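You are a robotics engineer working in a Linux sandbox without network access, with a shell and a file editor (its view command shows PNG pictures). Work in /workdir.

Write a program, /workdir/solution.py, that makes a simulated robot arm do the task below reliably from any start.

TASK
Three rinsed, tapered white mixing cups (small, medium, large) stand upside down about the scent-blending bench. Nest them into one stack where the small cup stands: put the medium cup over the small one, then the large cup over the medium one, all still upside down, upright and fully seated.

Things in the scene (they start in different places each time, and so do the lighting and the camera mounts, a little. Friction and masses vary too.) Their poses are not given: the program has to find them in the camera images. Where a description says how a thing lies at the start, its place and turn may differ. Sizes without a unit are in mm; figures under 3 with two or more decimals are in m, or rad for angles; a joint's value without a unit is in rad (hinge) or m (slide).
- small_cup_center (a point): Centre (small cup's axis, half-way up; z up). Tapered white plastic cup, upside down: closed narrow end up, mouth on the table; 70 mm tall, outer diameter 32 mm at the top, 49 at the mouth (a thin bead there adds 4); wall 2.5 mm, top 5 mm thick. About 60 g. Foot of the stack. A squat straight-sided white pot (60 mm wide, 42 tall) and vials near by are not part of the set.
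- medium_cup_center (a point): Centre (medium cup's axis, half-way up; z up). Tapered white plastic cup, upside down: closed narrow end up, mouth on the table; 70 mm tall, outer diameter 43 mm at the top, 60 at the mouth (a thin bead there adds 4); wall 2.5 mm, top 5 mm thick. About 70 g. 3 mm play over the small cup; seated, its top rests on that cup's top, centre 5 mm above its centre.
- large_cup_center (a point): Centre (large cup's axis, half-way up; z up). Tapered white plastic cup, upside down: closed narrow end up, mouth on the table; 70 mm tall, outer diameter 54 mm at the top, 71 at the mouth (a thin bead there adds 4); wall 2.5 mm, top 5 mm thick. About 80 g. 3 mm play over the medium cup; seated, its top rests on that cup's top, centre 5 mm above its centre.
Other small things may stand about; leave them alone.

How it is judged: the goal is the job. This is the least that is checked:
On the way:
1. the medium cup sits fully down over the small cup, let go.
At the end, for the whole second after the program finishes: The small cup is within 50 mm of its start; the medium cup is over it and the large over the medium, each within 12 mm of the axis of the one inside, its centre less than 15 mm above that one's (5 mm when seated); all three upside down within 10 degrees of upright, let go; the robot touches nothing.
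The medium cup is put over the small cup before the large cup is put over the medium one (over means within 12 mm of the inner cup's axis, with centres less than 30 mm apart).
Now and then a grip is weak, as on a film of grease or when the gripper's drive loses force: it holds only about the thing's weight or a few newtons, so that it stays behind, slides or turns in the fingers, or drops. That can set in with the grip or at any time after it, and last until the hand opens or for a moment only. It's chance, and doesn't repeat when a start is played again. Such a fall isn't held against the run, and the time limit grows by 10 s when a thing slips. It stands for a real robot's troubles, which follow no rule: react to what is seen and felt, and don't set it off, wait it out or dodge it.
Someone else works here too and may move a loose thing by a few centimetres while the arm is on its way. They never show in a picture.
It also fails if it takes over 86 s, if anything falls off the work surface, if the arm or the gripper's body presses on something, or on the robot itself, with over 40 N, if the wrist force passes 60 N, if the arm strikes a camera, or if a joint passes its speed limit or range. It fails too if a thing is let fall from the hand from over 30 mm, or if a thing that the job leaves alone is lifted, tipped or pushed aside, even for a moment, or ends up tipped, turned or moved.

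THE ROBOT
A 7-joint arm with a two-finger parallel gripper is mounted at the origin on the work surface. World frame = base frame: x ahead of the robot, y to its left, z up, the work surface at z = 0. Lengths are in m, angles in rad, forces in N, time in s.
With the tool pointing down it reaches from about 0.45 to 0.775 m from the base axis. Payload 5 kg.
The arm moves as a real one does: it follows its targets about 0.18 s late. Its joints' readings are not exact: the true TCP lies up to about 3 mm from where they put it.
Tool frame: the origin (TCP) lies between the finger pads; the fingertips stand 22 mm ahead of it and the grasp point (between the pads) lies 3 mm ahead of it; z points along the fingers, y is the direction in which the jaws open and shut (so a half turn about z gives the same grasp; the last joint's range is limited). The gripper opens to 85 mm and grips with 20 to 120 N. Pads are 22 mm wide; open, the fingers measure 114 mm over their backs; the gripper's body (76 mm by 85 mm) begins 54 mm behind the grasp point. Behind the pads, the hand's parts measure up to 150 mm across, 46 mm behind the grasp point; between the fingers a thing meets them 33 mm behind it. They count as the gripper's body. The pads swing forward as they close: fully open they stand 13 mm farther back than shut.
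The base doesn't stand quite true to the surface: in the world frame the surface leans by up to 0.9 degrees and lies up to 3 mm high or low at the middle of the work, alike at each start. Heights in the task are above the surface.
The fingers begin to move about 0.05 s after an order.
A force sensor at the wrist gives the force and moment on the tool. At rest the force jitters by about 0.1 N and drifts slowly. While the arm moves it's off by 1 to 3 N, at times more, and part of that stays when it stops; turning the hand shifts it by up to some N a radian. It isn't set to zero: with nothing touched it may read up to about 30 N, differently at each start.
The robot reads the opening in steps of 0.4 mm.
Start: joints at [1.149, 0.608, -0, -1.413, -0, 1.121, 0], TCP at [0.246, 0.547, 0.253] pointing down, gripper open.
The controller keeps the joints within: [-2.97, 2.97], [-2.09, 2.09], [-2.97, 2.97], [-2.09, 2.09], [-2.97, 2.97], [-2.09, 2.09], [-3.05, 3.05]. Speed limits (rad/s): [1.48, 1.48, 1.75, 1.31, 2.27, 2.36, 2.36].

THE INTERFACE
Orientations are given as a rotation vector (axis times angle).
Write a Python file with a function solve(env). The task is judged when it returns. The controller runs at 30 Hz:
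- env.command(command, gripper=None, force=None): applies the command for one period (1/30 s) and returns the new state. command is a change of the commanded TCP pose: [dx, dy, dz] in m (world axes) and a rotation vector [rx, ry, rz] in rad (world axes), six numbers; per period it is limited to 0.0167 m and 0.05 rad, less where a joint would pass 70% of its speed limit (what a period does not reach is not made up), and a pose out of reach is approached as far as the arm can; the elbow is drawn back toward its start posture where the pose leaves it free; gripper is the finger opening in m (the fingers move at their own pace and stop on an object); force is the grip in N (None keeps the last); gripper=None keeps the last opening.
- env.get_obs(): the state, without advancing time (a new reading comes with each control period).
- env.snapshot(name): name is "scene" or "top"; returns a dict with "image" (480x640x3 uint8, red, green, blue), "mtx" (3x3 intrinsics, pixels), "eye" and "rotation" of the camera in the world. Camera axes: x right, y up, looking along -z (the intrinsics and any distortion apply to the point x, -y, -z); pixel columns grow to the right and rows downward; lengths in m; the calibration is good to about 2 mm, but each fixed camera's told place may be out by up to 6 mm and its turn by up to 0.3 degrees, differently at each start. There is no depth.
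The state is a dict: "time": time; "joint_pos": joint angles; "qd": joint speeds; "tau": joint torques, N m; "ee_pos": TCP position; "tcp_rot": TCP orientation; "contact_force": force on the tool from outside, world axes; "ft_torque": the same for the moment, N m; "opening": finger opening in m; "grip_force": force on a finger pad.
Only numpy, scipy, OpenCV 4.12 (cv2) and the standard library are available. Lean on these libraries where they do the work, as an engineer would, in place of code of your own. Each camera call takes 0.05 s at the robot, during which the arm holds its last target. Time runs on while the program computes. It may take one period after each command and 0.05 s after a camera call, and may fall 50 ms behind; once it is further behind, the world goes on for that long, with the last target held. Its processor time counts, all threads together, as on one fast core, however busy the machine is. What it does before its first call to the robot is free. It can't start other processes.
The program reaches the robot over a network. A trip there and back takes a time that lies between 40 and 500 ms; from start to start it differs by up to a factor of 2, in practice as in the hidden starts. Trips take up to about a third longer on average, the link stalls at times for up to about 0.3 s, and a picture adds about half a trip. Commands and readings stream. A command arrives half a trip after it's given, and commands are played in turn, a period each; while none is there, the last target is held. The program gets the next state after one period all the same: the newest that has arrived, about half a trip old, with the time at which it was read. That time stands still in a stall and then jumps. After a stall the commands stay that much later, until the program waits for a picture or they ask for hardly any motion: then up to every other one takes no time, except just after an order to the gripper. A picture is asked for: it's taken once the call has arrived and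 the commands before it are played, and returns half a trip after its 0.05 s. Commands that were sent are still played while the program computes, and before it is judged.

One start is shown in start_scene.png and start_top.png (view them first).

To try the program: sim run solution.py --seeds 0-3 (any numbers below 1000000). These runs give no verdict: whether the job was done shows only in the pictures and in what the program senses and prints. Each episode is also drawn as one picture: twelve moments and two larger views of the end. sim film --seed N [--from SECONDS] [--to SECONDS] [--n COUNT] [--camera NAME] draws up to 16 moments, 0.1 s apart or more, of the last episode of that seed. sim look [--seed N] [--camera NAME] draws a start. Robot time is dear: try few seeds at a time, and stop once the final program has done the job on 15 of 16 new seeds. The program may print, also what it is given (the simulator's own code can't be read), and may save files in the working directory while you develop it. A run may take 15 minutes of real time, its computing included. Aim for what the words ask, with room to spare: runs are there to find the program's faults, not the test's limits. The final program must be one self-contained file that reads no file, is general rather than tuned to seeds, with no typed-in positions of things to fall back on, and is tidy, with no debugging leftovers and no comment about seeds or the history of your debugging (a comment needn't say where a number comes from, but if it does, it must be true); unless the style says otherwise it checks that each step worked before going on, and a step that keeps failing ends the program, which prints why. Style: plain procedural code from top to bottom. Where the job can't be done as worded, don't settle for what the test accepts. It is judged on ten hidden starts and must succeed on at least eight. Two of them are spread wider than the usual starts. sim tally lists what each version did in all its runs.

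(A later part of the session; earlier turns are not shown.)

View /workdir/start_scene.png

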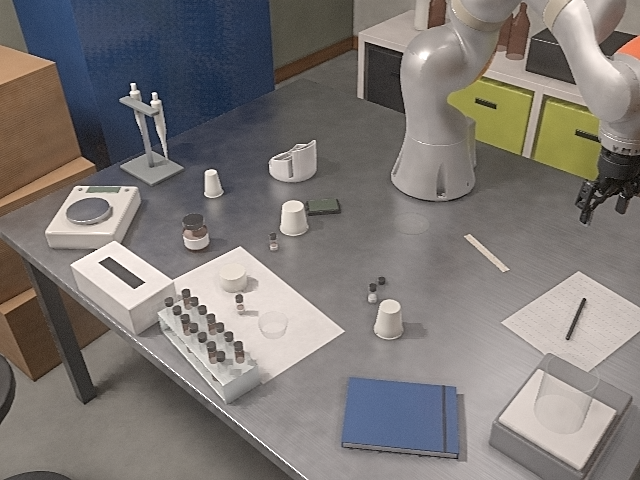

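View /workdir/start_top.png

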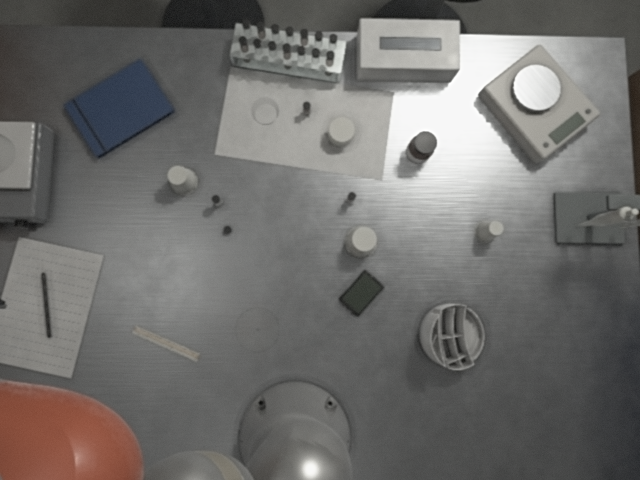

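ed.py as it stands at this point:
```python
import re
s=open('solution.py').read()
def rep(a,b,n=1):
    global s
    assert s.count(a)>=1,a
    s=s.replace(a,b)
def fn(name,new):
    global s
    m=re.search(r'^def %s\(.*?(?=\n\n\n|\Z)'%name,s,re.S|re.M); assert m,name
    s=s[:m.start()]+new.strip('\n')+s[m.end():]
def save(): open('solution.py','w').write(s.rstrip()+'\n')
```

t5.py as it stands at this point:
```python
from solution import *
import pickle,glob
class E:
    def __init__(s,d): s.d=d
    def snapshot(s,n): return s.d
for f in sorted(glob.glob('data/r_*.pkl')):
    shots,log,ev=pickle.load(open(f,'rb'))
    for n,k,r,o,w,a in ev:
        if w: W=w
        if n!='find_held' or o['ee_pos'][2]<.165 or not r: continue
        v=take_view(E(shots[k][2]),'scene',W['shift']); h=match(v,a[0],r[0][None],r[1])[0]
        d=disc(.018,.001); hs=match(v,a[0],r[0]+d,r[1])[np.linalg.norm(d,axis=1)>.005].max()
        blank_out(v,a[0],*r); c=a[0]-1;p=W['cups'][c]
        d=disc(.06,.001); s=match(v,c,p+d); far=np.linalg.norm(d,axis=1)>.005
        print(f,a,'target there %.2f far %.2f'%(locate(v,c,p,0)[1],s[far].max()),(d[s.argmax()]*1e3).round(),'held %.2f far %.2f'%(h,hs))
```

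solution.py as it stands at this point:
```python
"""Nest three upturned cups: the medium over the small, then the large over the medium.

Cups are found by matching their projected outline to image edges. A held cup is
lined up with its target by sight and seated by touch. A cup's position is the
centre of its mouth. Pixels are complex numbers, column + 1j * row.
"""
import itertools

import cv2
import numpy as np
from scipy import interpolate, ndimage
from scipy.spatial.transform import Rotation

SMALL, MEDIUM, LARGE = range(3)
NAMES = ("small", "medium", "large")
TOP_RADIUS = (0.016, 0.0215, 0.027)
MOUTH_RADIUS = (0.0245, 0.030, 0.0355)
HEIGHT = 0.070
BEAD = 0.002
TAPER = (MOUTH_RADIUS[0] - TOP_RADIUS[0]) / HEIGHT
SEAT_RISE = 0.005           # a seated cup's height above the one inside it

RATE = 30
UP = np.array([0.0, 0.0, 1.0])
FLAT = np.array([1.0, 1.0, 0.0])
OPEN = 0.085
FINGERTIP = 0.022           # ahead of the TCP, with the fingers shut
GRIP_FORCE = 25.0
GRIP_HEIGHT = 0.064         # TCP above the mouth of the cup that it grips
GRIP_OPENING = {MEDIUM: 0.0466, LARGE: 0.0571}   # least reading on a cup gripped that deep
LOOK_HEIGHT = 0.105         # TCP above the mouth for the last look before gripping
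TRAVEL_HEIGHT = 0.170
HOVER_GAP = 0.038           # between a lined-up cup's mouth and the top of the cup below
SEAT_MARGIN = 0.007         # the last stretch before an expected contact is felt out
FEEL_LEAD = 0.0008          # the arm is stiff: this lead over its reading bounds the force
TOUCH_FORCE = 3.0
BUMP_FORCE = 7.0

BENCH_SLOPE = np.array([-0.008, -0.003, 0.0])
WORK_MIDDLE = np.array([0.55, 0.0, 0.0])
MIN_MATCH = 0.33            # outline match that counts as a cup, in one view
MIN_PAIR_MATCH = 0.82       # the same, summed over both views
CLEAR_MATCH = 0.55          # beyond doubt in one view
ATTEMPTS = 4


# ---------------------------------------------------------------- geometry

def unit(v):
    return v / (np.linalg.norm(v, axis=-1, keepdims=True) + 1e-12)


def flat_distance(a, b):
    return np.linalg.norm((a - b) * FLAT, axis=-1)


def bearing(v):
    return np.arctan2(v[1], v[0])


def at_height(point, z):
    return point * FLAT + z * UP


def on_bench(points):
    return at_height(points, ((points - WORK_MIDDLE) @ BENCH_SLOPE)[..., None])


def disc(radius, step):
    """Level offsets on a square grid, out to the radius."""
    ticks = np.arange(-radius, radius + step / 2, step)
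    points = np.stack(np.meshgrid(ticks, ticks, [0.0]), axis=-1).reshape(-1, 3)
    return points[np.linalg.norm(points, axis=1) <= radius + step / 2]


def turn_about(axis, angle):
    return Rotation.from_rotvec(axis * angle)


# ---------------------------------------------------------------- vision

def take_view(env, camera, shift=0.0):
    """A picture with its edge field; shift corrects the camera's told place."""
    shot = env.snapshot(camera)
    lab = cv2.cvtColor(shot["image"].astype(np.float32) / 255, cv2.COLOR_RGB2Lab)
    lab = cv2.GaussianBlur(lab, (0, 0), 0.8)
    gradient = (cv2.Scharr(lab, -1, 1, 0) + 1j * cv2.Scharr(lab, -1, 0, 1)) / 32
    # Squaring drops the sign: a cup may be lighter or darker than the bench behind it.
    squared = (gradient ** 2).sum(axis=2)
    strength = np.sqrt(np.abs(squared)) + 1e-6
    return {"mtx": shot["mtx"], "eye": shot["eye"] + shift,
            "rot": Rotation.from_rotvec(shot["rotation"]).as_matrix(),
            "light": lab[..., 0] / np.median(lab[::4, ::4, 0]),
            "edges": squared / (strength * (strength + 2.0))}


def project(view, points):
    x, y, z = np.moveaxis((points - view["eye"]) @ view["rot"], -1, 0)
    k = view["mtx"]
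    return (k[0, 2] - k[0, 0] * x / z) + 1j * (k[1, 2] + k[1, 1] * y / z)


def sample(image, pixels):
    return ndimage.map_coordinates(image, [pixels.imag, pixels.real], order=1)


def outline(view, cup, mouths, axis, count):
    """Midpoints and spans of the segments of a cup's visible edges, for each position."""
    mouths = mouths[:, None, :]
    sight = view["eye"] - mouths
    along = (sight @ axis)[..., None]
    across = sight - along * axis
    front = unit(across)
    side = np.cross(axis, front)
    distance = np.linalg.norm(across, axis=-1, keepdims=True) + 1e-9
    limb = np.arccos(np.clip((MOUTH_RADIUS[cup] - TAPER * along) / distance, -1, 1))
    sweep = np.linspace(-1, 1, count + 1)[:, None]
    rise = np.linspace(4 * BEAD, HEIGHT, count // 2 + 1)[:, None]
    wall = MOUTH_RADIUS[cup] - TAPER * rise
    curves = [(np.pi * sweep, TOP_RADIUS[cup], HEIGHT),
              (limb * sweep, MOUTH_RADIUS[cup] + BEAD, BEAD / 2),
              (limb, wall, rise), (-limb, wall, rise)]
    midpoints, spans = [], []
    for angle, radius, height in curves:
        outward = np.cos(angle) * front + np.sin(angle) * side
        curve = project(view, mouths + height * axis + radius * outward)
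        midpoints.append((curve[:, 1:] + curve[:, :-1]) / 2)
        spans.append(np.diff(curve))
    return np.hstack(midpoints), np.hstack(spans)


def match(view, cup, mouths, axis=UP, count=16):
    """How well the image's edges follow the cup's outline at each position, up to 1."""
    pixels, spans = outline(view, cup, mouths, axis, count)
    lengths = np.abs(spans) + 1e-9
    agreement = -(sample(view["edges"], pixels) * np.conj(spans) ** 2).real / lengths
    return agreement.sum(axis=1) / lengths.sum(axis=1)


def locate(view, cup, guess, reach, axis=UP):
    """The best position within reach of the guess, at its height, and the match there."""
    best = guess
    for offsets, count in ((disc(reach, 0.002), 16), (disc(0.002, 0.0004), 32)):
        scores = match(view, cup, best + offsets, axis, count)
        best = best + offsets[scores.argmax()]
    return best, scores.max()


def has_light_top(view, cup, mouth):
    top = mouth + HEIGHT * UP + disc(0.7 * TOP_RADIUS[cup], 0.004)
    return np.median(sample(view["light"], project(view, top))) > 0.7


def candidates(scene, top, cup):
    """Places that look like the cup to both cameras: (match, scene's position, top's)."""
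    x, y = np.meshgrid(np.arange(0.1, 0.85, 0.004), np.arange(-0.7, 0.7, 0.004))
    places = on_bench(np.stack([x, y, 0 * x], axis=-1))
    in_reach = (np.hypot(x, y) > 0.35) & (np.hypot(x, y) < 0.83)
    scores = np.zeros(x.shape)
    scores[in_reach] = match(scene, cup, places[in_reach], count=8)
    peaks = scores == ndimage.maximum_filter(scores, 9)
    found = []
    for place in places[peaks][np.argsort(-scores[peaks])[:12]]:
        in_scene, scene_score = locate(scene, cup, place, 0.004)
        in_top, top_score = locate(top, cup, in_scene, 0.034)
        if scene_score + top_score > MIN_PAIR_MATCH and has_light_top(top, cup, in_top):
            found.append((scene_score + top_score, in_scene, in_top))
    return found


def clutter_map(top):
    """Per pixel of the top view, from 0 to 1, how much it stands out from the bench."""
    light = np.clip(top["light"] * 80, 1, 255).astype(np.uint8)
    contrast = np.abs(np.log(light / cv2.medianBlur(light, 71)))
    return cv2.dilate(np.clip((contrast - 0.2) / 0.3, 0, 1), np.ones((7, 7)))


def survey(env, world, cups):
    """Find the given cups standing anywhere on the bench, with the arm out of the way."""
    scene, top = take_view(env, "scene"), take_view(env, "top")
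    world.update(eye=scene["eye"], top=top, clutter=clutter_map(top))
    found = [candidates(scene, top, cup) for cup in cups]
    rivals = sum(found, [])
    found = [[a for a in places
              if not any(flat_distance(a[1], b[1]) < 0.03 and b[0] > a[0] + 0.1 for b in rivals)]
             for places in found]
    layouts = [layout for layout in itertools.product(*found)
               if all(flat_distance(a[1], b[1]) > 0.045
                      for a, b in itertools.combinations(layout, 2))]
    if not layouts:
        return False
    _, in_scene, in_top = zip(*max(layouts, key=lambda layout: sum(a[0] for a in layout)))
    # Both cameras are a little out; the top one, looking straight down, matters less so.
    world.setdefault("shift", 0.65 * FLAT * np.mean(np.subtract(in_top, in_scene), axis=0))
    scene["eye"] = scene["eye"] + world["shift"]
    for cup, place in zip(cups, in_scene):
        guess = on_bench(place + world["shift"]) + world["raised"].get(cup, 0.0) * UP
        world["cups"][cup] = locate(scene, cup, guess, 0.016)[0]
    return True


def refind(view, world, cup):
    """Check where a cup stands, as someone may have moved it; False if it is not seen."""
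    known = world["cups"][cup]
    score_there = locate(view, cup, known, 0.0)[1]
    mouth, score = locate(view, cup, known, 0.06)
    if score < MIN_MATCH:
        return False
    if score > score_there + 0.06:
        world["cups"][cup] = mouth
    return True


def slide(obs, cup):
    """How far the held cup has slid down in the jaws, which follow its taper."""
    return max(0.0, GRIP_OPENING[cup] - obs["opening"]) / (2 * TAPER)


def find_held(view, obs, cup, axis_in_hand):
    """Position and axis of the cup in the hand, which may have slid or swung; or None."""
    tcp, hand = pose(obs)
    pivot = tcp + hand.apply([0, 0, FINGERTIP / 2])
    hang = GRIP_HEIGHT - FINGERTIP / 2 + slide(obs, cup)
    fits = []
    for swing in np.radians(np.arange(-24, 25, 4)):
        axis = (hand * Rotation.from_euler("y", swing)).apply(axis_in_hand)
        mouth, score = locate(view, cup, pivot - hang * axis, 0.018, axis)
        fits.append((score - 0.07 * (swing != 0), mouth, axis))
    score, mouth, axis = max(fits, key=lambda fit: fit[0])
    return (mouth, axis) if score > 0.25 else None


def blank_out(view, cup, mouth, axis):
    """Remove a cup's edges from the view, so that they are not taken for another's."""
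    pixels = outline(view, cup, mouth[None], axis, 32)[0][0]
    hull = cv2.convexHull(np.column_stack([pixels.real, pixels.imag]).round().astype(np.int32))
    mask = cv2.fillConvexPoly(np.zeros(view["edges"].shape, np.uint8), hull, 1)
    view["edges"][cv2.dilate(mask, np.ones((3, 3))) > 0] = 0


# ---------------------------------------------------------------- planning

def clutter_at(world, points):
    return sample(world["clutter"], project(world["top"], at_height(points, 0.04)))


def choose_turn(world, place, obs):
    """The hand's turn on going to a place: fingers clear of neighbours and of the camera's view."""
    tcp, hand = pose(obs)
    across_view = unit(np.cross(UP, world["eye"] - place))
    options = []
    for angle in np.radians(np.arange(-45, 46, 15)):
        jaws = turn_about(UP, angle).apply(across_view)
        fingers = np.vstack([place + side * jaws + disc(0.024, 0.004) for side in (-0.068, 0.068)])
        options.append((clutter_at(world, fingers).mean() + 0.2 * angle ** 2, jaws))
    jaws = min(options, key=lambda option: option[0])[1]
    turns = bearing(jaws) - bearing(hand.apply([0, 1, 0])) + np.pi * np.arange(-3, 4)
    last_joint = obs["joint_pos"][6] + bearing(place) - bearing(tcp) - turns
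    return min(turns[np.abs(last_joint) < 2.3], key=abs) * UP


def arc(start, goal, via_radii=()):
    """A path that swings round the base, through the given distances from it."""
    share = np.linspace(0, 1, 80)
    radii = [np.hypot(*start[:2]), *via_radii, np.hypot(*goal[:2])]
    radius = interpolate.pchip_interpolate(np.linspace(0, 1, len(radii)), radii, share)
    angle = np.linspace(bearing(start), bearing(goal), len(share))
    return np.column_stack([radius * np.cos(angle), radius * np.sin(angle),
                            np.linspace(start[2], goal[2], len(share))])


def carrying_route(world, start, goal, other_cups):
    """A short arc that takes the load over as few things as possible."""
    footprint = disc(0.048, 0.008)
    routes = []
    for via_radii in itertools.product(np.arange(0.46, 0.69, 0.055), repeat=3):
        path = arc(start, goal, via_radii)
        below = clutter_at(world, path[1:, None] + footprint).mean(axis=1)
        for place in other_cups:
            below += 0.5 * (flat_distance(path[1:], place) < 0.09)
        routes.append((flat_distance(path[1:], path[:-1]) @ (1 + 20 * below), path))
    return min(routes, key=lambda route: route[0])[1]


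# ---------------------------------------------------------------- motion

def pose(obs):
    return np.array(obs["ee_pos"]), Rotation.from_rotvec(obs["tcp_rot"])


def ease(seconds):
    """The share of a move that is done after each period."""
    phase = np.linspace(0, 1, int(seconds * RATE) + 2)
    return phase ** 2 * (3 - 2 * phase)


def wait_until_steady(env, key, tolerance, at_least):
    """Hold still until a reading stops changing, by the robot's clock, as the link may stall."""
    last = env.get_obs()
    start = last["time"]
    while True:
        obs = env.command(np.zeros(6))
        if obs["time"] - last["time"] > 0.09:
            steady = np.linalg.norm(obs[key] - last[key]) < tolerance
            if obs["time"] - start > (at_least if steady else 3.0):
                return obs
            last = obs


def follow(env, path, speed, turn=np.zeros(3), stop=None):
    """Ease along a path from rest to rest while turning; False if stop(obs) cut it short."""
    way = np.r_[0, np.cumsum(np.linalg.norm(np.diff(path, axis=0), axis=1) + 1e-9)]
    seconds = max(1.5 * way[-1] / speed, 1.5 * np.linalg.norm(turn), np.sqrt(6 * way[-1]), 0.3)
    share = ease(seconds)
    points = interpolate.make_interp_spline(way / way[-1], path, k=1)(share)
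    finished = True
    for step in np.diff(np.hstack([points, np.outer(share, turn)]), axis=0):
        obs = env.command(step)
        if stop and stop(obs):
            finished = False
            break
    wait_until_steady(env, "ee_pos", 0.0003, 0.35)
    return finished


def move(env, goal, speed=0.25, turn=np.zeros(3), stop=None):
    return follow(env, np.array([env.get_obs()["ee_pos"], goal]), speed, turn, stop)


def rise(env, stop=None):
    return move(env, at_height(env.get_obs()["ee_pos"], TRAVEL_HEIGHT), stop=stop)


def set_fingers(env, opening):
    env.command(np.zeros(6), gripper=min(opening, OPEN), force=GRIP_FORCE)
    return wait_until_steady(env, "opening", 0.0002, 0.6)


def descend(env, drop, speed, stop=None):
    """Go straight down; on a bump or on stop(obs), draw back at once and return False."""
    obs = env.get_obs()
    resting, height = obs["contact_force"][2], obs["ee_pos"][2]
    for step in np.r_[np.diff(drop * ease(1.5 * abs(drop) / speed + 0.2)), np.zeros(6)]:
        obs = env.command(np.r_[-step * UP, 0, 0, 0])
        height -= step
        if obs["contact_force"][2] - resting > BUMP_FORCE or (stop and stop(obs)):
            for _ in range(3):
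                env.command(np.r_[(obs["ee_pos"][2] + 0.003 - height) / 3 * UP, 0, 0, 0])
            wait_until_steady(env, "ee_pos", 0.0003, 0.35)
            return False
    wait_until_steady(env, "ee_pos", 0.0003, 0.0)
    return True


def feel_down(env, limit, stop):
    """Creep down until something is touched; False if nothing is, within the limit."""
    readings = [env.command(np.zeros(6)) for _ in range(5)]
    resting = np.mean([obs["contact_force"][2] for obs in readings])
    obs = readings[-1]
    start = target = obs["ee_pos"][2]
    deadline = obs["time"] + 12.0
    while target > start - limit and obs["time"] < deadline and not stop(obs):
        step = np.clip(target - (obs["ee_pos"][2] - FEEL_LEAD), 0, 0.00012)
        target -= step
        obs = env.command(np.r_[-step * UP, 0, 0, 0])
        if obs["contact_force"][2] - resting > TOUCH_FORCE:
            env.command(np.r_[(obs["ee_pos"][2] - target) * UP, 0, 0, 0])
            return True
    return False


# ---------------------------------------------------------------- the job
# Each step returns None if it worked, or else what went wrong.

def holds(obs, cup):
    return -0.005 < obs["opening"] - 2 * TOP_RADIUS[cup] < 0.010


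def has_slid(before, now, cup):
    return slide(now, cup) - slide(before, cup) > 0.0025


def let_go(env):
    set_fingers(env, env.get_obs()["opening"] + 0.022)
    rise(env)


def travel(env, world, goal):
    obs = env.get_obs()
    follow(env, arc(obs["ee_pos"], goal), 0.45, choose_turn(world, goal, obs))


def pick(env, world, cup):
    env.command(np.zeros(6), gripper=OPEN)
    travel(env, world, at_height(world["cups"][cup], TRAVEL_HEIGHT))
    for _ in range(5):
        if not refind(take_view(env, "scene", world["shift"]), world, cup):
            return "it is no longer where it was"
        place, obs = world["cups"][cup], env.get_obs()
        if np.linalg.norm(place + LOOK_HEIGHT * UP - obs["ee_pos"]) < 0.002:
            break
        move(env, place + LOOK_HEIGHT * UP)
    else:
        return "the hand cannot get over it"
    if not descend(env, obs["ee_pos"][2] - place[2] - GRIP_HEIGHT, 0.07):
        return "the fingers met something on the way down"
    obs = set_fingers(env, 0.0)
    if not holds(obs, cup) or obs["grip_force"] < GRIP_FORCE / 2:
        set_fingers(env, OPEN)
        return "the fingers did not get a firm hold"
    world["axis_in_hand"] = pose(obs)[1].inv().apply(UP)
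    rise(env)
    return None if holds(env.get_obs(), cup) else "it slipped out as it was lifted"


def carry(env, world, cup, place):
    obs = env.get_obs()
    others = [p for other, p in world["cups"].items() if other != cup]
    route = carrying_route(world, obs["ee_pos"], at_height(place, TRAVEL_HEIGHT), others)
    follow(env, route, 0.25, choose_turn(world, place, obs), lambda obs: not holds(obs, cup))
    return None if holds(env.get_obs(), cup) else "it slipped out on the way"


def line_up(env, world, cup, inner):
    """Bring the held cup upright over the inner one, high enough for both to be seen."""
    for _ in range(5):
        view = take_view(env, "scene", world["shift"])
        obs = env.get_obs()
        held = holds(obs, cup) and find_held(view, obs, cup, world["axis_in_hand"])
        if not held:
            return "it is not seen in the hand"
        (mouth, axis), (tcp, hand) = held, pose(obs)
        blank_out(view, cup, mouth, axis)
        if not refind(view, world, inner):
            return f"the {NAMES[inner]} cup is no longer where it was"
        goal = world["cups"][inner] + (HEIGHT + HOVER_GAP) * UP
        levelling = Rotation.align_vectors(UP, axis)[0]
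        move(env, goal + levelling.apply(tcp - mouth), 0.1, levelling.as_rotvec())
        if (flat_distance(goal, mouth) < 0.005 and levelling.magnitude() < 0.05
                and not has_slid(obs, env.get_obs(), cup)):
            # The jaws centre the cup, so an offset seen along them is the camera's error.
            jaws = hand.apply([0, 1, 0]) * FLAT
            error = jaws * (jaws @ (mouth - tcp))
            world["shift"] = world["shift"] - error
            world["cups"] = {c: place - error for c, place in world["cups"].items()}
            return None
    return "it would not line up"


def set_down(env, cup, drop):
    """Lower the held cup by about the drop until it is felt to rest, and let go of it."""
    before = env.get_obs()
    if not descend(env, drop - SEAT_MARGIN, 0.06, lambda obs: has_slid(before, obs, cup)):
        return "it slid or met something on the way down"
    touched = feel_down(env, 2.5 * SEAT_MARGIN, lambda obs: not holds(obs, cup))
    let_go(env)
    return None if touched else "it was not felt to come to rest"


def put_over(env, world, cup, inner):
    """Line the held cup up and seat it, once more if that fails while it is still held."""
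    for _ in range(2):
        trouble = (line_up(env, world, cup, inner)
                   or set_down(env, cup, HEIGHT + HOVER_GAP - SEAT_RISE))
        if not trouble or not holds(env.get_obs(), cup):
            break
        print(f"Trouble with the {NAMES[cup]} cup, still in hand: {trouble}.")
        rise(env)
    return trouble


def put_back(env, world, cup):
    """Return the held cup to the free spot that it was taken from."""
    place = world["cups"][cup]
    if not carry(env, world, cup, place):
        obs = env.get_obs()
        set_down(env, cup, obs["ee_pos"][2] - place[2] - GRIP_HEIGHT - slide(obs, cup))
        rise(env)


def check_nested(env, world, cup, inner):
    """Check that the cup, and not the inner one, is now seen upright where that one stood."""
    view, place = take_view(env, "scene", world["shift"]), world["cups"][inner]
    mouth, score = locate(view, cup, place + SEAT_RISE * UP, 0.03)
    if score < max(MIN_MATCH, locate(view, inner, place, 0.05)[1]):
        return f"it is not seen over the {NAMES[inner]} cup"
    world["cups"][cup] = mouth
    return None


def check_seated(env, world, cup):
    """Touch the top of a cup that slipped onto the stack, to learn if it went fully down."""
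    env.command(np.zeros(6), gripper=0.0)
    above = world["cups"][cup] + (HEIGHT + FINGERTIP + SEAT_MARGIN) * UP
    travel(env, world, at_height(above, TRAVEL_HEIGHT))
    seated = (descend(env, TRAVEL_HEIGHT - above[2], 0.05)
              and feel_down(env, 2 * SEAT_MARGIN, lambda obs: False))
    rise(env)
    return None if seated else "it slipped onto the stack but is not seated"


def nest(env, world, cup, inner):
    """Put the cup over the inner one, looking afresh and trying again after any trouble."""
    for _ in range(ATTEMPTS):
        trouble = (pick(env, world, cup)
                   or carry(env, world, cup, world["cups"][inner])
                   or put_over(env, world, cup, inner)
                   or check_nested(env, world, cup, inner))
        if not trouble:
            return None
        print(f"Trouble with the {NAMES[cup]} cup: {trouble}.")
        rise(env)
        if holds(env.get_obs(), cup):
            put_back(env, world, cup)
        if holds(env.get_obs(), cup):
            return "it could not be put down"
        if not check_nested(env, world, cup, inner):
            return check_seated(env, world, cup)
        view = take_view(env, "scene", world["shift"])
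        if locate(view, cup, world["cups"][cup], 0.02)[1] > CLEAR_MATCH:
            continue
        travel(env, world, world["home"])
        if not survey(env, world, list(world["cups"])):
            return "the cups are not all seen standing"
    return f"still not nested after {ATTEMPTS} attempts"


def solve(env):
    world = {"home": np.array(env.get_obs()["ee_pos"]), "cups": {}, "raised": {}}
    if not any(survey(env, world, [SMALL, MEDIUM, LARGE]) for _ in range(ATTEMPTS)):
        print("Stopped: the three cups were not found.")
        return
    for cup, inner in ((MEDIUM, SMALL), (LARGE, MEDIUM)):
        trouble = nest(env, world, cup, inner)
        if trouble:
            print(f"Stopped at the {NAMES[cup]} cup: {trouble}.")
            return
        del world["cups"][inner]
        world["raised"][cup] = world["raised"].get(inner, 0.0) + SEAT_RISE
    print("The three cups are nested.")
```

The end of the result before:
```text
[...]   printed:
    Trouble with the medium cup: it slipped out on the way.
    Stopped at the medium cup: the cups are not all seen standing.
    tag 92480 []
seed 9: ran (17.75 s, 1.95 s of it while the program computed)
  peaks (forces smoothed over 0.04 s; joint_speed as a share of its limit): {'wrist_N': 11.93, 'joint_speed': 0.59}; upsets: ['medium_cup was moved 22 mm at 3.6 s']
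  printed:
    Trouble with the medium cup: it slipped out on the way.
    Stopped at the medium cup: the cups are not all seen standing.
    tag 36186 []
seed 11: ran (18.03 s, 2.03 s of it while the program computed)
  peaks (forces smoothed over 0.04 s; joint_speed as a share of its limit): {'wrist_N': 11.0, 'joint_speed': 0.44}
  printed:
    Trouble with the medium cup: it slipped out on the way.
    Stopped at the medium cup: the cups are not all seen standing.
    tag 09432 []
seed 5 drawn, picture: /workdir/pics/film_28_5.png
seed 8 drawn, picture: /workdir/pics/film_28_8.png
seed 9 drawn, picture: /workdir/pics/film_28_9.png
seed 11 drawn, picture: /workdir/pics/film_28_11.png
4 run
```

```bash
cd /workdir; grep -h -E "carry|pick" data/r_{92480,36186,09432}.txt; python3 -c "
import pickle,cv2,numpy as np
R=[]
for t in ('92480','36186','09432'):
  s,log,ev=pickle.load(open('data/r_%s.pkl'%t,'rb')); R.append(np.vstack([x[2]['image'][...,::-1] for x in s[-2:]]))
cv2.imwrite('o.png',np.hstack(R))"; mkdir -p data/lying; cp data/r_{92480,36186,09432}.pkl data/lying; sim film --seed 11 --from 10 --to 12.2 --n 12
```

View /workdir/o.png

```text
9.0 pick -> None tcp[0.3625 0.3714 0.1697] op 0.0467 
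11.3 carry -> it slipped out on the way tcp[0.5317 0.369  0.1698] op 0.0000 
9.5 pick -> None tcp[ 0.5032 -0.0762  0.1696] op 0.0470 
11.7 carry -> it slipped out on the way tcp[0.4353 0.1487 0.17  ] op 0.0000 
9.1 pick -> None tcp[0.424  0.3445 0.1697] op 0.0474 
11.7 carry -> it slipped out on the way tcp[0.6229 0.257  0.1698] op 0.0000 
picture: /workdir/pics/part_0_11.png
```

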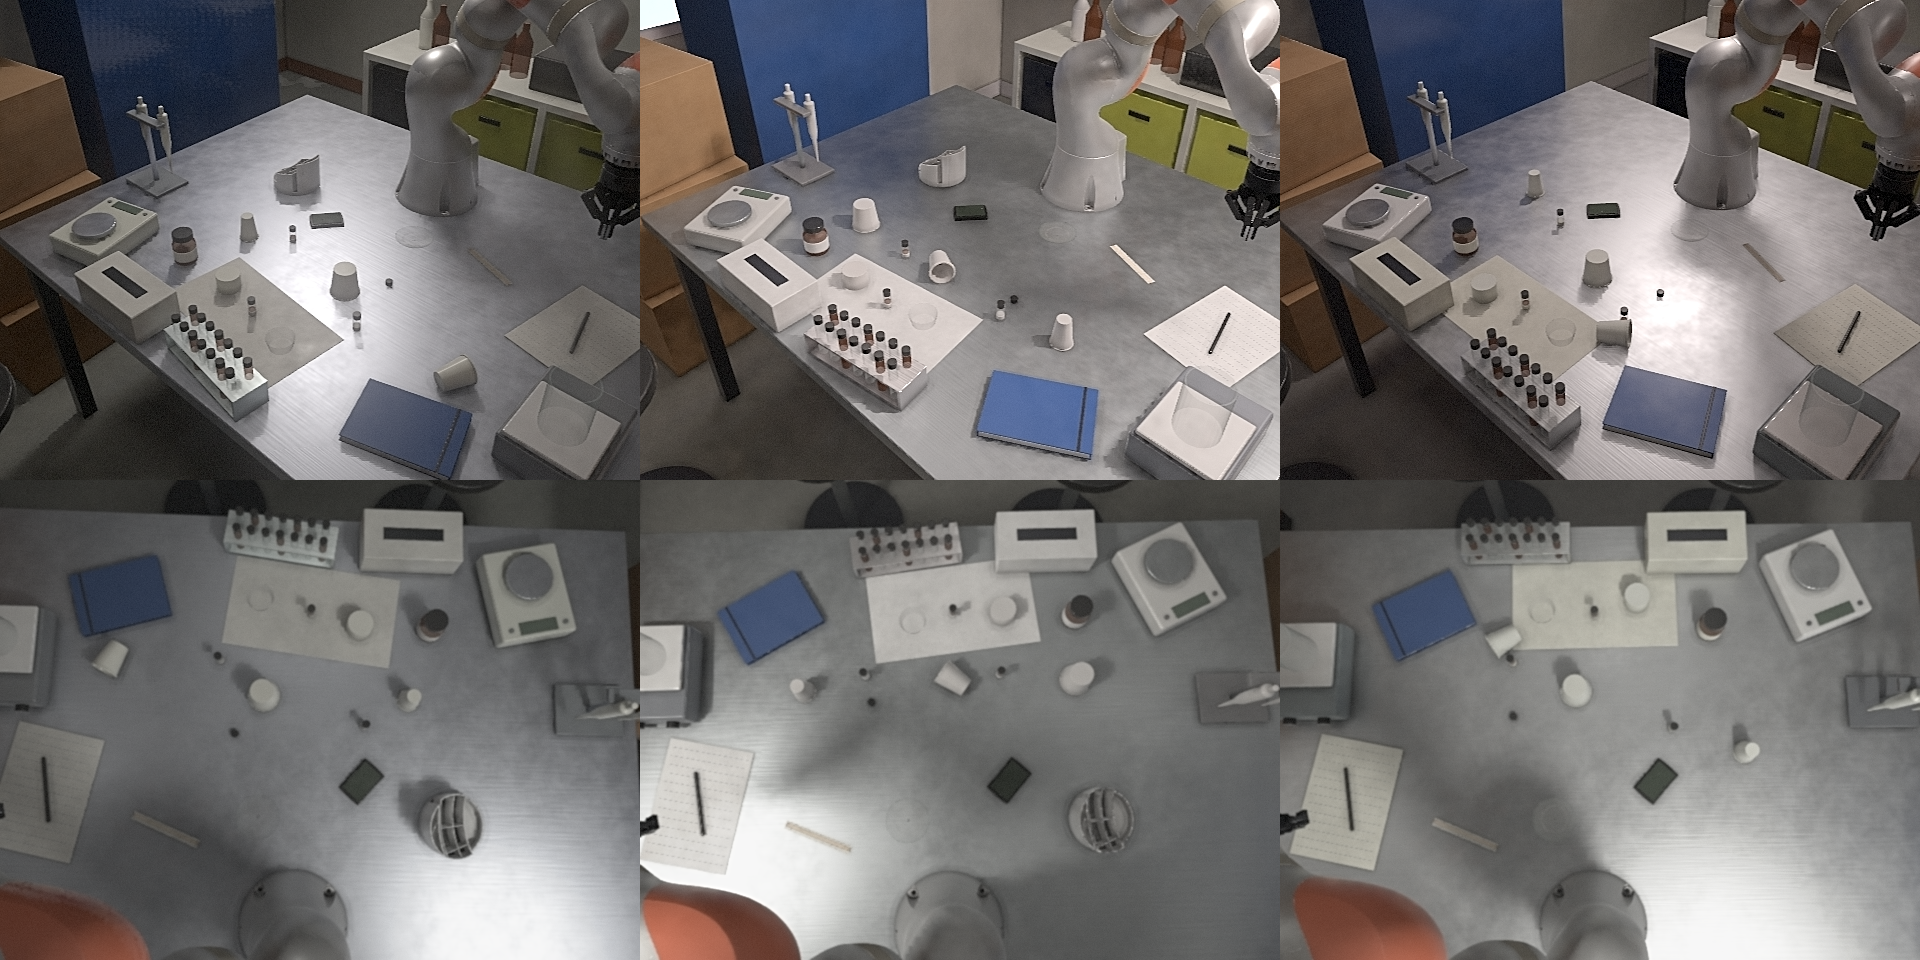

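```bash
cd /workdir; cat > t6.py <<'E'
from solution import *
import pickle,glob
np.set_printoptions(precision=2,suppress=True,linewidth=200,legacy='1.25')
class E:
    def __init__(s,d): s.d=d
    def snapshot(s,n): return s.d
C=[]
for f in sorted(glob.glob('data/r_*.pkl')):
    shots,log,ev=pickle.load(open(f,'rb'))
    for n,k,r,o,w,a in ev:
        if w: W=w
        if n=='find_held' and r: C.append((shots[k][2],W,a[0],r,o['ee_pos'][2]>.165))
def edges(im,sig,k,eps,pw):
    lab=cv2.GaussianBlur(cv2.cvtColor(im.astype(np.float32)/255,cv2.COLOR_RGB2Lab),(0,0),sig)
    g=(cv2.Scharr(lab,-1,1,0)+1j*cv2.Scharr(lab,-1,0,1))/32; q=(g**2).sum(2); s=np.sqrt(abs(q))+1e-6
    m=cv2.dilate(s,np.ones((k,k)))
    return q/s/(s+eps)*(s/m)**pw
hi=np.array([c[4] for c in C]); print(len(C),hi.sum())
d=disc(.03,.001);nd=np.linalg.norm(d,axis=1)
for par in [(.8,1,2,1),(.8,3,2,1),(.8,3,2,2),(.8,3,1,2),(.6,3,2,1),(.6,3,1,2),(.6,3,2,2),(.6,3,1,1),(.8,5,1,1)]:
  R=[]
  for s,W,c,r,_ in C:
    v=take_view(E(s),'scene',W['shift']); v['edges']=edges(s['image'],*par); row=[]
    for j in range(3):
        if j==2: blank_out(v,c,*r)
        sc=match(v,c,r[0]+d,r[1]) if j==0 else match(v,c-1,W['cups'][c-1]+d)
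        row.append((sc[nd<.003].max(),sc[nd>.006].max()/sc[nd<.003].max()))
    R.append(row)
  R=np.array(R); print(par,'minscore',R[hi,:,0].min(0),'ratio mean',R[hi,:,1].mean(0),'worst',R[hi,:,1].max(0),'low-hover worst',R[~hi,:,1].max(0))
E
python3 t6.py
```

View /workdir/pics/part_0_11.png

```text
33 18
(0.8, 1, 2, 1) minscore [0.44 0.43 0.4 ] ratio mean [0.75 0.83 0.82] worst [0.92 1.21 1.15] low-hover worst [0.85 1.32 1.23]
(0.8, 3, 2, 1) minscore [0.33 0.36 0.35] ratio mean [0.64 0.73 0.71] worst [0.79 1.12 1.08] low-hover worst [0.82 1.2  1.11]
(0.8, 3, 2, 2) minscore [0.27 0.32 0.31] ratio mean [0.6  0.69 0.68] worst [0.76 1.05 1.03] low-hover worst [0.8  1.12 1.02]
(0.8, 3, 1, 2) minscore [0.3  0.36 0.35] ratio mean [0.6  0.7  0.68] worst [0.76 1.08 1.04] low-hover worst [0.8  1.14 1.05]
(0.6, 3, 2, 1) minscore [0.32 0.36 0.35] ratio mean [0.63 0.72 0.7 ] worst [0.78 1.09 1.05] low-hover worst [0.82 1.16 1.08]
(0.6, 3, 1, 2) minscore [0.29 0.35 0.34] ratio mean [0.6  0.69 0.68] worst [0.74 1.04 0.99] low-hover worst [0.79 1.11 1.  ]
(0.6, 3, 2, 2) minscore [0.26 0.32 0.31] ratio mean [0.59 0.68 0.67] worst [0.74 1.02 0.99] low-hover worst [0.8  1.09 0.97]
(0.6, 3, 1, 1) minscore [0.35 0.39 0.39] ratio mean [0.64 0.73 0.72] worst [0.78 1.11 1.06] low-hover worst [0.82 1.19 1.1 ]
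(0.8, 5, 1, 1) minscore [0.34 0.39 0.37] ratio mean [0.63 0.7  0.68] worst [0.77 1.11 1.11] low-hover worst [0.83 1.2  1.14]
```

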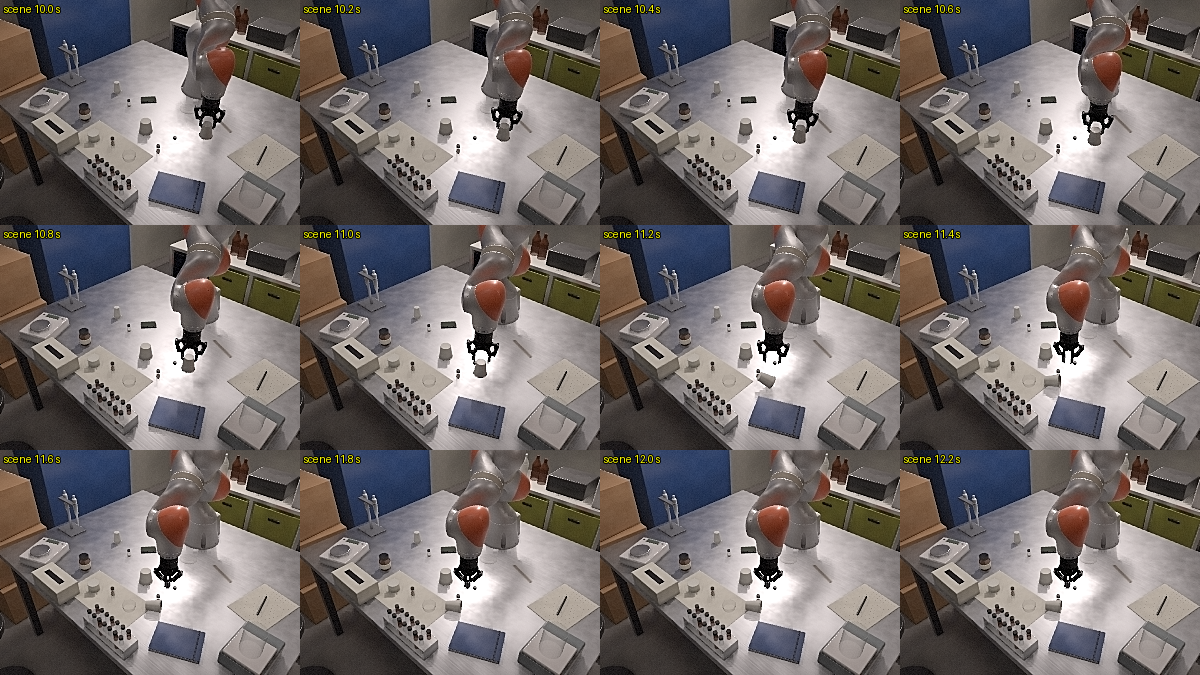

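```bash
cd /workdir; cat > e3.py <<'E'
from ed import *
rep('(0, 0), 0.8)','(0, 0), 0.6)')
rep('''    return {"mtx"''','''    crest = (strength / cv2.dilate(strength, np.ones((3, 3)))) ** 2
    return {"mtx"''')
rep('''squared / (strength * (strength + 2.0))}''','''crest * squared / (strength * (strength + 1.0))}


def softened(view):
    """The view with its edges widened, for a coarse search."""
    return dict(view, edges=ndimage.gaussian_filter(view["edges"], 0.8))''')
rep('''    curves = [(np.pi * sweep, TOP_RADIUS[cup], HEIGHT),
              (limb * sweep,''','''    curves = [(np.where(along > HEIGHT, np.pi, limb) * sweep, TOP_RADIUS[cup], HEIGHT),
              (np.where(along < 0, np.pi, limb) * sweep,''')
rep('match(scene, cup, places[in_reach]','match(softened(scene), cup, places[in_reach]')
rep('score > score_there + 0.06','score > 1.2 * score_there')
rep('score > 0.25 else','score > 0.2 else')
rep('MIN_MATCH = 0.33','MIN_MATCH = 0.26');rep('MIN_PAIR_MATCH = 0.82','MIN_PAIR_MATCH = 0.68');rep('CLEAR_MATCH = 0.55','CLEAR_MATCH = 0.45')
rep('the top one, looking straight down, matters less so.','that matters less in the top one, so it weighs more.')
rep('def slide(','''def lying(cup, middle, heading):
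    """Mouth and axis of a cup on its side over a bench point, closed end toward the heading."""
    axis = Rotation.from_euler("ZY", [heading, LYING_DIP]).apply([1, 0, 0])
    return middle + (MOUTH_RADIUS[cup] + BEAD) * UP - HEIGHT / 2 * axis * FLAT, axis


def find_lying(env, world, cup):
    """Mouth and axis of the toppled cup, sought where the bench has changed; or None."""
    scene, top = take_view(env, "scene", world["shift"]), take_view(env, "top")
    coarse = softened(top)
    change = cv2.GaussianBlur(np.abs(top["light"] - world["first_top"]["light"]), (0, 0), 8)
    fits = []
    for place in best_places(lambda p: sample(change, project(top, p + 0.03 * UP)), 6):
        rough = []
        for heading in np.radians(np.arange(0, 360, 10)):
            middles = place + disc(0.036, 0.004)
            scores = match(coarse, cup, *lying(cup, middles, heading))
            rough.append((scores.max(), heading, middles[scores.argmax()]))
        for _, heading, middle in sorted(rough, key=lambda fit: -fit[0])[:4]:
            for nudge in np.radians([-3.3, 0, 3.3]):
                guess, axis = lying(cup, middle, heading + nudge)
                mouth, score = locate(scene, cup, guess, 0.022, axis)
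                fits.append((score + locate(top, cup, guess, 0.004, axis)[1], mouth, axis))
    score, mouth, axis = max(fits, key=lambda fit: fit[0])
    return (mouth, axis) if score > MIN_PAIR_MATCH else None


def slide(''')
fn('candidates','''
def best_places(rate, count):
    """The bench points in and near the arm's reach at which rate(points) peaks highest."""
    x, y = np.meshgrid(np.arange(0.15, 0.85, 0.004), np.arange(-0.7, 0.7, 0.004))
    places = on_bench(np.stack([x, y, 0 * x], axis=-1))
    in_reach = (np.hypot(x, y) > 0.33) & (np.hypot(x, y) < 0.83)
    scores = np.zeros(x.shape)
    scores[in_reach] = rate(places[in_reach])
    peaks = scores == ndimage.maximum_filter(scores, 9)
    return places[peaks][np.argsort(-scores[peaks])[:count]]


def candidates(scene, top, cup):
    """Places that look like the cup to both cameras: (match, scene's position, top's)."""
    found = []
    for place in best_places(lambda points: match(softened(scene), cup, points, count=8), 16):
        in_scene, scene_score = locate(scene, cup, place, 0.012)
        in_top, top_score = locate(top, cup, in_scene, 0.034)
        if scene_score + top_score > MIN_PAIR_MATCH and has_light_top(top, cup, in_top):
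            found.append((scene_score + top_score, in_scene, in_top))
    return found
''')
rep('SEAT_RISE = 0.005 ','LYING_DIP = np.arctan(TAPER + BEAD / HEIGHT)      # slope of a toppled cup\'s axis\nSEAT_RISE = 0.005 ')
rep('OPEN = 0.085\n','SHOULDER_HEIGHT, UPPER_ARM, FOREARM, WRIST_TO_TCP = 0.36, 0.42, 0.40, 0.277\nOPEN = 0.085\n')
rep('''

# ---------------------------------------------------------------- motion''','''

def swing_seconds(start, goal):
    """Time for an arc between two (TCP, hand) poses; infinite if a joint would near its limit."""
    path = arc(start[0], goal[0])
    turn = (goal[1] * start[1].inv()).as_rotvec()
    hands = Rotation.from_rotvec(np.outer(np.linspace(0, 1, len(path)), turn)) * start[1]
    pointing = hands.apply(UP)
    wrist = path - WRIST_TO_TCP * pointing - SHOULDER_HEIGHT * UP
    span = np.linalg.norm(wrist, axis=1)
    if span.min() < 0.42 or span.max() > 0.79 or pointing[:, 2].max() > -0.3:
        return np.inf
    bend = np.arccos((span ** 2 + FOREARM ** 2 - UPPER_ARM ** 2) / (2 * span * FOREARM))
    forearm = np.column_stack([bearing(wrist.T), np.arccos(wrist[:, 2] / span) + bend])
    flange = Rotation.from_euler("ZY", forearm).inv() * hands * turn_about(UP, np.pi)
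    joints = flange.as_euler("ZYZ")
    pace = np.abs(np.diff(np.hstack([2 * forearm, joints]), axis=0)).max()
    if (np.abs(joints) > [2.4, 1.95, 2.8]).any() or joints[:, 1].min() < 0.25 or pace > 1:
        return np.inf
    return max(1.1 * pace * len(path), 1.2 * np.linalg.norm(turn),
               3.5 * np.linalg.norm(np.diff(path, axis=0), axis=1).sum(), 0.5)


def overhead(at):
    return at_height(at[0], TRAVEL_HEIGHT), at[1]


def free_spot(world, cup, near):
    """A clear spot close by, well within reach, on which to stand the cup."""
    spots = on_bench(near + disc(0.24, 0.02))
    spots = spots[np.abs(flat_distance(spots, 0) - 0.56) < 0.07]
    cost = flat_distance(spots, near) + 10 * clutter_at(
        world, spots[:, None] + disc(0.07, 0.01)).mean(axis=1)
    for place in other_cups(world, cup):
        cost += flat_distance(spots, place) < 0.14
    return spots[cost.argmin()]


def plan_righting(world, cup, mouth, axis, now):
    """Poses that grip a toppled cup, stand it up and end upright above it; None if none do.

    The hand grips the closed end leaning one way and lets go leaning the other way, with
    the cup near enough upright to settle on its mouth.
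    """
    jaws = unit(np.cross(UP, axis))
    down = Rotation.from_matrix(np.column_stack([np.cross(UP, jaws), jaws, -UP]))
    spot = free_spot(world, cup, mouth)
    plans = []
    for lean, flip in itertools.product(np.radians([40, 30, 20, 10]), (0, np.pi)):
        hand = turn_about(jaws, lean) * down * turn_about(UP, flip)
        grip = (mouth + 0.058 * axis - hand.apply([0, 0, 0.011]), hand)
        approach = swing_seconds(now, overhead(grip)) + swing_seconds(overhead(grip), grip)
        if np.isinf(approach):
            continue
        tilt = np.radians(22) - lean / 4
        for yaw in np.radians(np.arange(0, 360, 20)):
            righting = turn_about(UP, yaw) * turn_about(jaws, tilt - LYING_DIP - np.pi / 2)
            rest = spot + (MOUTH_RADIUS[cup] + BEAD) * np.sin(tilt) * UP
            release = (rest + righting.apply(grip[0] - mouth), righting * hand)
            pointing = release[1].apply(UP)
            end = overhead((spot, Rotation.align_vectors(-UP, pointing)[0] * release[1]))
            under_hand = np.vstack([spot - back * unit(pointing * FLAT) + disc(0.08, 0.01)
                                    for back in (0.06, 0.12)])
            if any(flat_distance(under_hand, p).min() < 0.04 for p in other_cups(world, cup)):
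                continue
            cost = (approach + swing_seconds(overhead(grip), overhead(release))
                    + swing_seconds(overhead(release), release)
                    + swing_seconds(overhead(release), end)
                    + 60 * clutter_at(world, under_hand).mean() - 10 * lean)
            if np.isfinite(cost):
                plans.append((cost, grip, release, end))
    return min(plans, key=lambda plan: plan[0])[1:] if plans else None


# ---------------------------------------------------------------- motion''')
rep('def choose_turn','''def other_cups(world, cup):
    return [place for other, place in world["cups"].items() if other != cup]


def choose_turn''')
rep('def carrying_route(world, start, goal, other_cups):','def carrying_route(world, cup, start, goal):')
rep('for place in other_cups:','for place in other_cups(world, cup):')
rep('''    others = [p for other, p in world["cups"].items() if other != cup]
    route = carrying_route(world, obs["ee_pos"], at_height(place, TRAVEL_HEIGHT), others)''','''    route = carrying_route(world, cup, obs["ee_pos"], at_height(place, TRAVEL_HEIGHT))''')
fn('follow','''
def follow(env, path, speed, turn=np.zeros(3), stop=None, seconds=0.3):
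    """Ease along a path from rest to rest while turning, unless stop(obs) cuts it short."""
    way = np.r_[0, np.cumsum(np.linalg.norm(np.diff(path, axis=0), axis=1) + 1e-9)]
    share = ease(max(seconds, 1.5 * way[-1] / speed, 1.3 * np.linalg.norm(turn),
                     np.sqrt(6 * way[-1])))
    points = interpolate.make_interp_spline(way / way[-1], path, k=1)(share)
    for step in np.diff(np.hstack([points, np.outer(share, turn)]), axis=0):
        obs = env.command(step)
        if stop and stop(obs):
            break
    wait_until_steady(env, "ee_pos", 0.0003, 0.35)
''')
fn('move','''
def move(env, goal, speed=0.25, turn=np.zeros(3)):
    follow(env, np.array([env.get_obs()["ee_pos"], goal]), speed, turn)


def swing_to(env, goal):
    """Go to a (TCP, hand) pose, making up any shortfall; False if it is not reached."""
    for _ in range(3):
        now = pose(env.get_obs())
        turn = (goal[1] * now[1].inv()).as_rotvec()
        if np.linalg.norm(goal[0] - now[0]) < 0.002 and np.linalg.norm(turn) < 0.02:
            return True
        seconds = min(swing_seconds(now, goal), 6.0)
        follow(env, arc(now[0], goal[0]), 0.45, turn, seconds=seconds)
    return False
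''')
fn('rise','''
def rise(env):
    tcp = env.get_obs()["ee_pos"]
    if tcp[2] < TRAVEL_HEIGHT - 0.002:
        move(env, at_height(tcp, TRAVEL_HEIGHT))
''')
rep('def nest(','''def stand_up(env, world, cup):
    """Find the toppled cup and stand it on its mouth again."""
    found = None
    for _ in range(6):
        before, found = found, find_lying(env, world, cup)
        if before and found and flat_distance(before[0], found[0]) < 0.003:
            break
    else:
        return "it is seen neither standing nor lying still"
    plan = plan_righting(world, cup, *found, pose(env.get_obs()))
    if not plan:
        return "it lies where the hand cannot stand it up"
    (mouth, axis), (grip, release, end) = found, plan
    env.command(np.zeros(6), gripper=min(OPEN, 2 * TOP_RADIUS[cup] + 0.031))
    if not swing_to(env, overhead(grip)):
        return "the hand cannot get over it"
    seen, score = locate(take_view(env, "scene", world["shift"]), cup, mouth, 0.05, axis)
    if score > MIN_MATCH and flat_distance(seen, mouth) > 0.006:
        return "it has rolled on"
    if not descend(env, TRAVEL_HEIGHT - grip[0][2], 0.09):
        return "the fingers met something on the way down"
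    if not holds(set_fingers(env, 0.0), cup):
        let_go(env)
        return "the fingers did not get hold of it"
    world["cups"][cup] = on_bench(end[0])
    rise(env)
    if not swing_to(env, overhead(release)) or not holds(env.get_obs(), cup):
        return "it could not be turned upright"
    trouble = set_down(env, cup, TRAVEL_HEIGHT - release[0][2])
    if not trouble and not swing_to(env, end):
        return "the hand could not be turned back"
    return trouble


def find_standing(env, world, cup):
    """After a mishap, find the cups again, standing this one up if it has toppled."""
    for _ in range(ATTEMPTS):
        if holds(env.get_obs(), cup) and env.get_obs()["grip_force"] > 1:
            return "it could not be put down"
        view = take_view(env, "scene", world["shift"])
        mouth, score = locate(view, cup, world["cups"][cup], 0.03)
        if score > CLEAR_MATCH:
            world["cups"][cup] = mouth
            return None
        travel(env, world, world["home"])
        if survey(env, world, list(world["cups"])):
            return None
        if not survey(env, world, [other for other in world["cups"] if other != cup]):
            return "another cup is no longer seen standing"
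        trouble = stand_up(env, world, cup)
        print(f"The {NAMES[cup]} cup has toppled: {trouble or 'it was stood up again'}.")
        rise(env)
    return "it could not be stood up"


def nest(''')
import ed
a=ed.s.index('        if holds(env.get_obs(), cup):\n            return "it could not be put down"'); b=ed.s.index('    return f"still not nested')
ed.s=ed.s[:a]+'''        if not check_nested(env, world, cup, inner):
            return check_seated(env, world, cup)
        trouble = find_standing(env, world, cup)
        if trouble:
            return trouble
'''+ed.s[b:]
rep('holds(env.get_obs(), cup) and env.get_obs()["grip_force"] > 1','holds(env.get_obs(), cup)')
fn('travel','''
def travel(env, world, goal):
    """Take the empty hand to a point, pointing straight down."""
    plumb = Rotation.align_vectors(-UP, pose(env.get_obs())[1].apply(UP))[0]
    if plumb.magnitude() > 0.02:
        move(env, env.get_obs()["ee_pos"], turn=plumb.as_rotvec())
    obs = env.get_obs()
    follow(env, arc(obs["ee_pos"], goal), 0.45, choose_turn(world, goal, obs))
''')
rep('''    for cup, inner in ((MEDIUM''','''    world["first_top"] = world["top"]
    for cup, inner in ((MEDIUM''')
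save()
E
python3 e3.py; cat > t7.py <<'E'
import solution
from solution import *
import pickle,glob,time
np.set_printoptions(precision=3,suppress=True,linewidth=200,legacy='1.25')
class E:
    def __init__(s,d): s.d=d
    def snapshot(s,n): return s.d[n]
det=pickle.load(open('det.pkl','rb'))
solution.MIN_PAIR_MATCH=.4
for f,r in zip(sorted(glob.glob('data/g_*')),det):
    d=pickle.load(open(f,'rb')); w={'cups':{},'raised':{}}; survey(E(d),w,[0,1,2]); c=w['cups']
    sc=take_view(E(d),'scene'); C=[candidates(sc,w['top'],k) for k in range(3)]
    print([sorted([round(x[0],2) for x in k])[::-1][:2] for k in C],'noncup',round(max([x[0] for k in C for x in k if min(flat_distance(x[1],p) for p in c.values())>.04]+[0]),2),[round(1e3*flat_distance(c[k]-w['shift'],r[k][3]),1) for k in c],[round(locate(sc,k,r[k][3],.002)[1],2) for k in c])
solution.MIN_PAIR_MATCH=.68
for f in glob.glob('data/lying/*'):
    s,log,ev=pickle.load(open(f,'rb')); w={'cups':{},'raised':{}}
    survey(E({x[1]:x[2] for x in s[:2]}),w,[0,1,2]); w['first_top']=w['top']; e=E({x[1]:x[2] for x in s[-2:]})
    print(survey(e,w,[0,1,2]),survey(e,w,[0,2])); t=time.process_time(); L=find_lying(e,w,1); print(L,time.process_time()-t)
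    print(locate(w['top'],1,L[0],.02,L[1])[1],locate(take_view(e,'scene'),1,L[0],.02,L[1])[1])
    t=time.process_time(); P=plan_righting(w,1,*L,pose(s[-1][3])); print(P and [(p[0],p[1].apply(UP)) for p in P],time.process_time()-t)
for r in(.42,.48,.54,.6,.66,.72):
    o=[]
    for h in range(0,360,30):
        P=plan_righting(w,1,*lying(1,np.array([r,-.1,0]),np.radians(h)),pose(s[-1][3])); o.append(round(np.degrees(np.arccos(-P[0][1].apply(UP)[2]))) if P else '--')
    print(r,*o)
E
python3 t7.py
```

```text
[[1.07, 0.58], [1.01, 0.73], [1.3, 0.51]] noncup 0.51 [0.4, 0.8, 0.9] [0.57, 0.48, 0.67]
[[0.98, 0.59], [1.19, 0.65], [1.08, 0.62]] noncup 0.54 [0.8, 0.4, 3.1] [0.59, 0.64, 0.66]
[[1.24, 0.78], [1.14, 0.65], [1.08, 0.6]] noncup 0.48 [0.6, 1.1, 0.4] [0.65, 0.58, 0.59]
[[1.22, 0.62], [1.08, 0.63], [1.11, 0.5]] noncup 0.47 [0.6, 0.9, 0.4] [0.65, 0.65, 0.66]
[[1.14, 0.62], [1.01, 0.59], [1.05, 0.61]] noncup 0.53 [0.9, 0.4, 2.6] [0.61, 0.42, 0.44]
[[1.19, 0.77], [1.24, 0.62], [1.24, 0.62]] noncup 0.5 [0.6, 3.4, 0.6] [0.66, 0.65, 0.59]
[[1.03, 0.58], [0.95, 0.66], [1.18, 0.49]] noncup 0.49 [1.4, 1.3, 0.6] [0.57, 0.44, 0.66]
[[1.06, 0.68], [1.12, 0.54], [0.99, 0.53]] noncup 0.53 [1.1, 0.6, 0.9] [0.55, 0.62, 0.5]
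[[1.13, 0.65], [1.09, 0.66], [1.2, 0.58]] noncup 0.47 [0.9, 0.6, 0.6] [0.65, 0.62, 0.65]
[[0.94, 0.64], [1.19, 0.65], [1.13, 0.64]] noncup 0.48 [0.9, 0.6, 1.4] [0.56, 0.6, 0.59]
[[1.12, 0.61], [1.11, 0.68], [1.23, 0.65]] noncup 0.5 [0.4, 0.0, 2.0] [0.58, 0.6, 0.68]
[[0.83, 0.66], [1.17, 0.61], [1.13, 0.55]] noncup 0.53 [6.3, 0.4, 0.6] [0.36, 0.67, 0.61]
False True
(array([0.633, 0.235, 0.031]), array([ 0.543, -0.827, -0.148])) 0.8800854699999974
0.4297942484096655 0.37368492894791133
[(array([0.668, 0.181, 0.03 ]), array([-0.353,  0.537, -0.766])), (array([0.555, 0.292, 0.07 ]), array([ 0.398, -0.607, -0.688])), (array([0.553, 0.295, 0.17 ]), array([ 0.,  0., -1.]))] 0.22409987999999714
False True
(array([0.56 , 0.448, 0.03 ]), array([ 0.883, -0.444, -0.148])) 0.8730499300000005
0.48652949914163457 0.4457042557454147
[(array([0.613, 0.422, 0.033]), array([-0.155,  0.078, -0.985])), (array([0.464, 0.38 , 0.069]), array([ 0.369, -0.858, -0.358])), (array([0.46 , 0.388, 0.17 ]), array([-0.,  0., -1.]))] 0.06047413999999662
False True
None 0.8341573699999998
Traceback (most recent call last):
  File "/workdir/t7.py", line 19, in <module>
    print(locate(w['top'],1,L[0],.02,L[1])[1],locate(take_view(e,'scene'),1,L[0],.02,L[1])[1])
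                            ~^^^
TypeError: 'NoneType' object is not subscriptable
```

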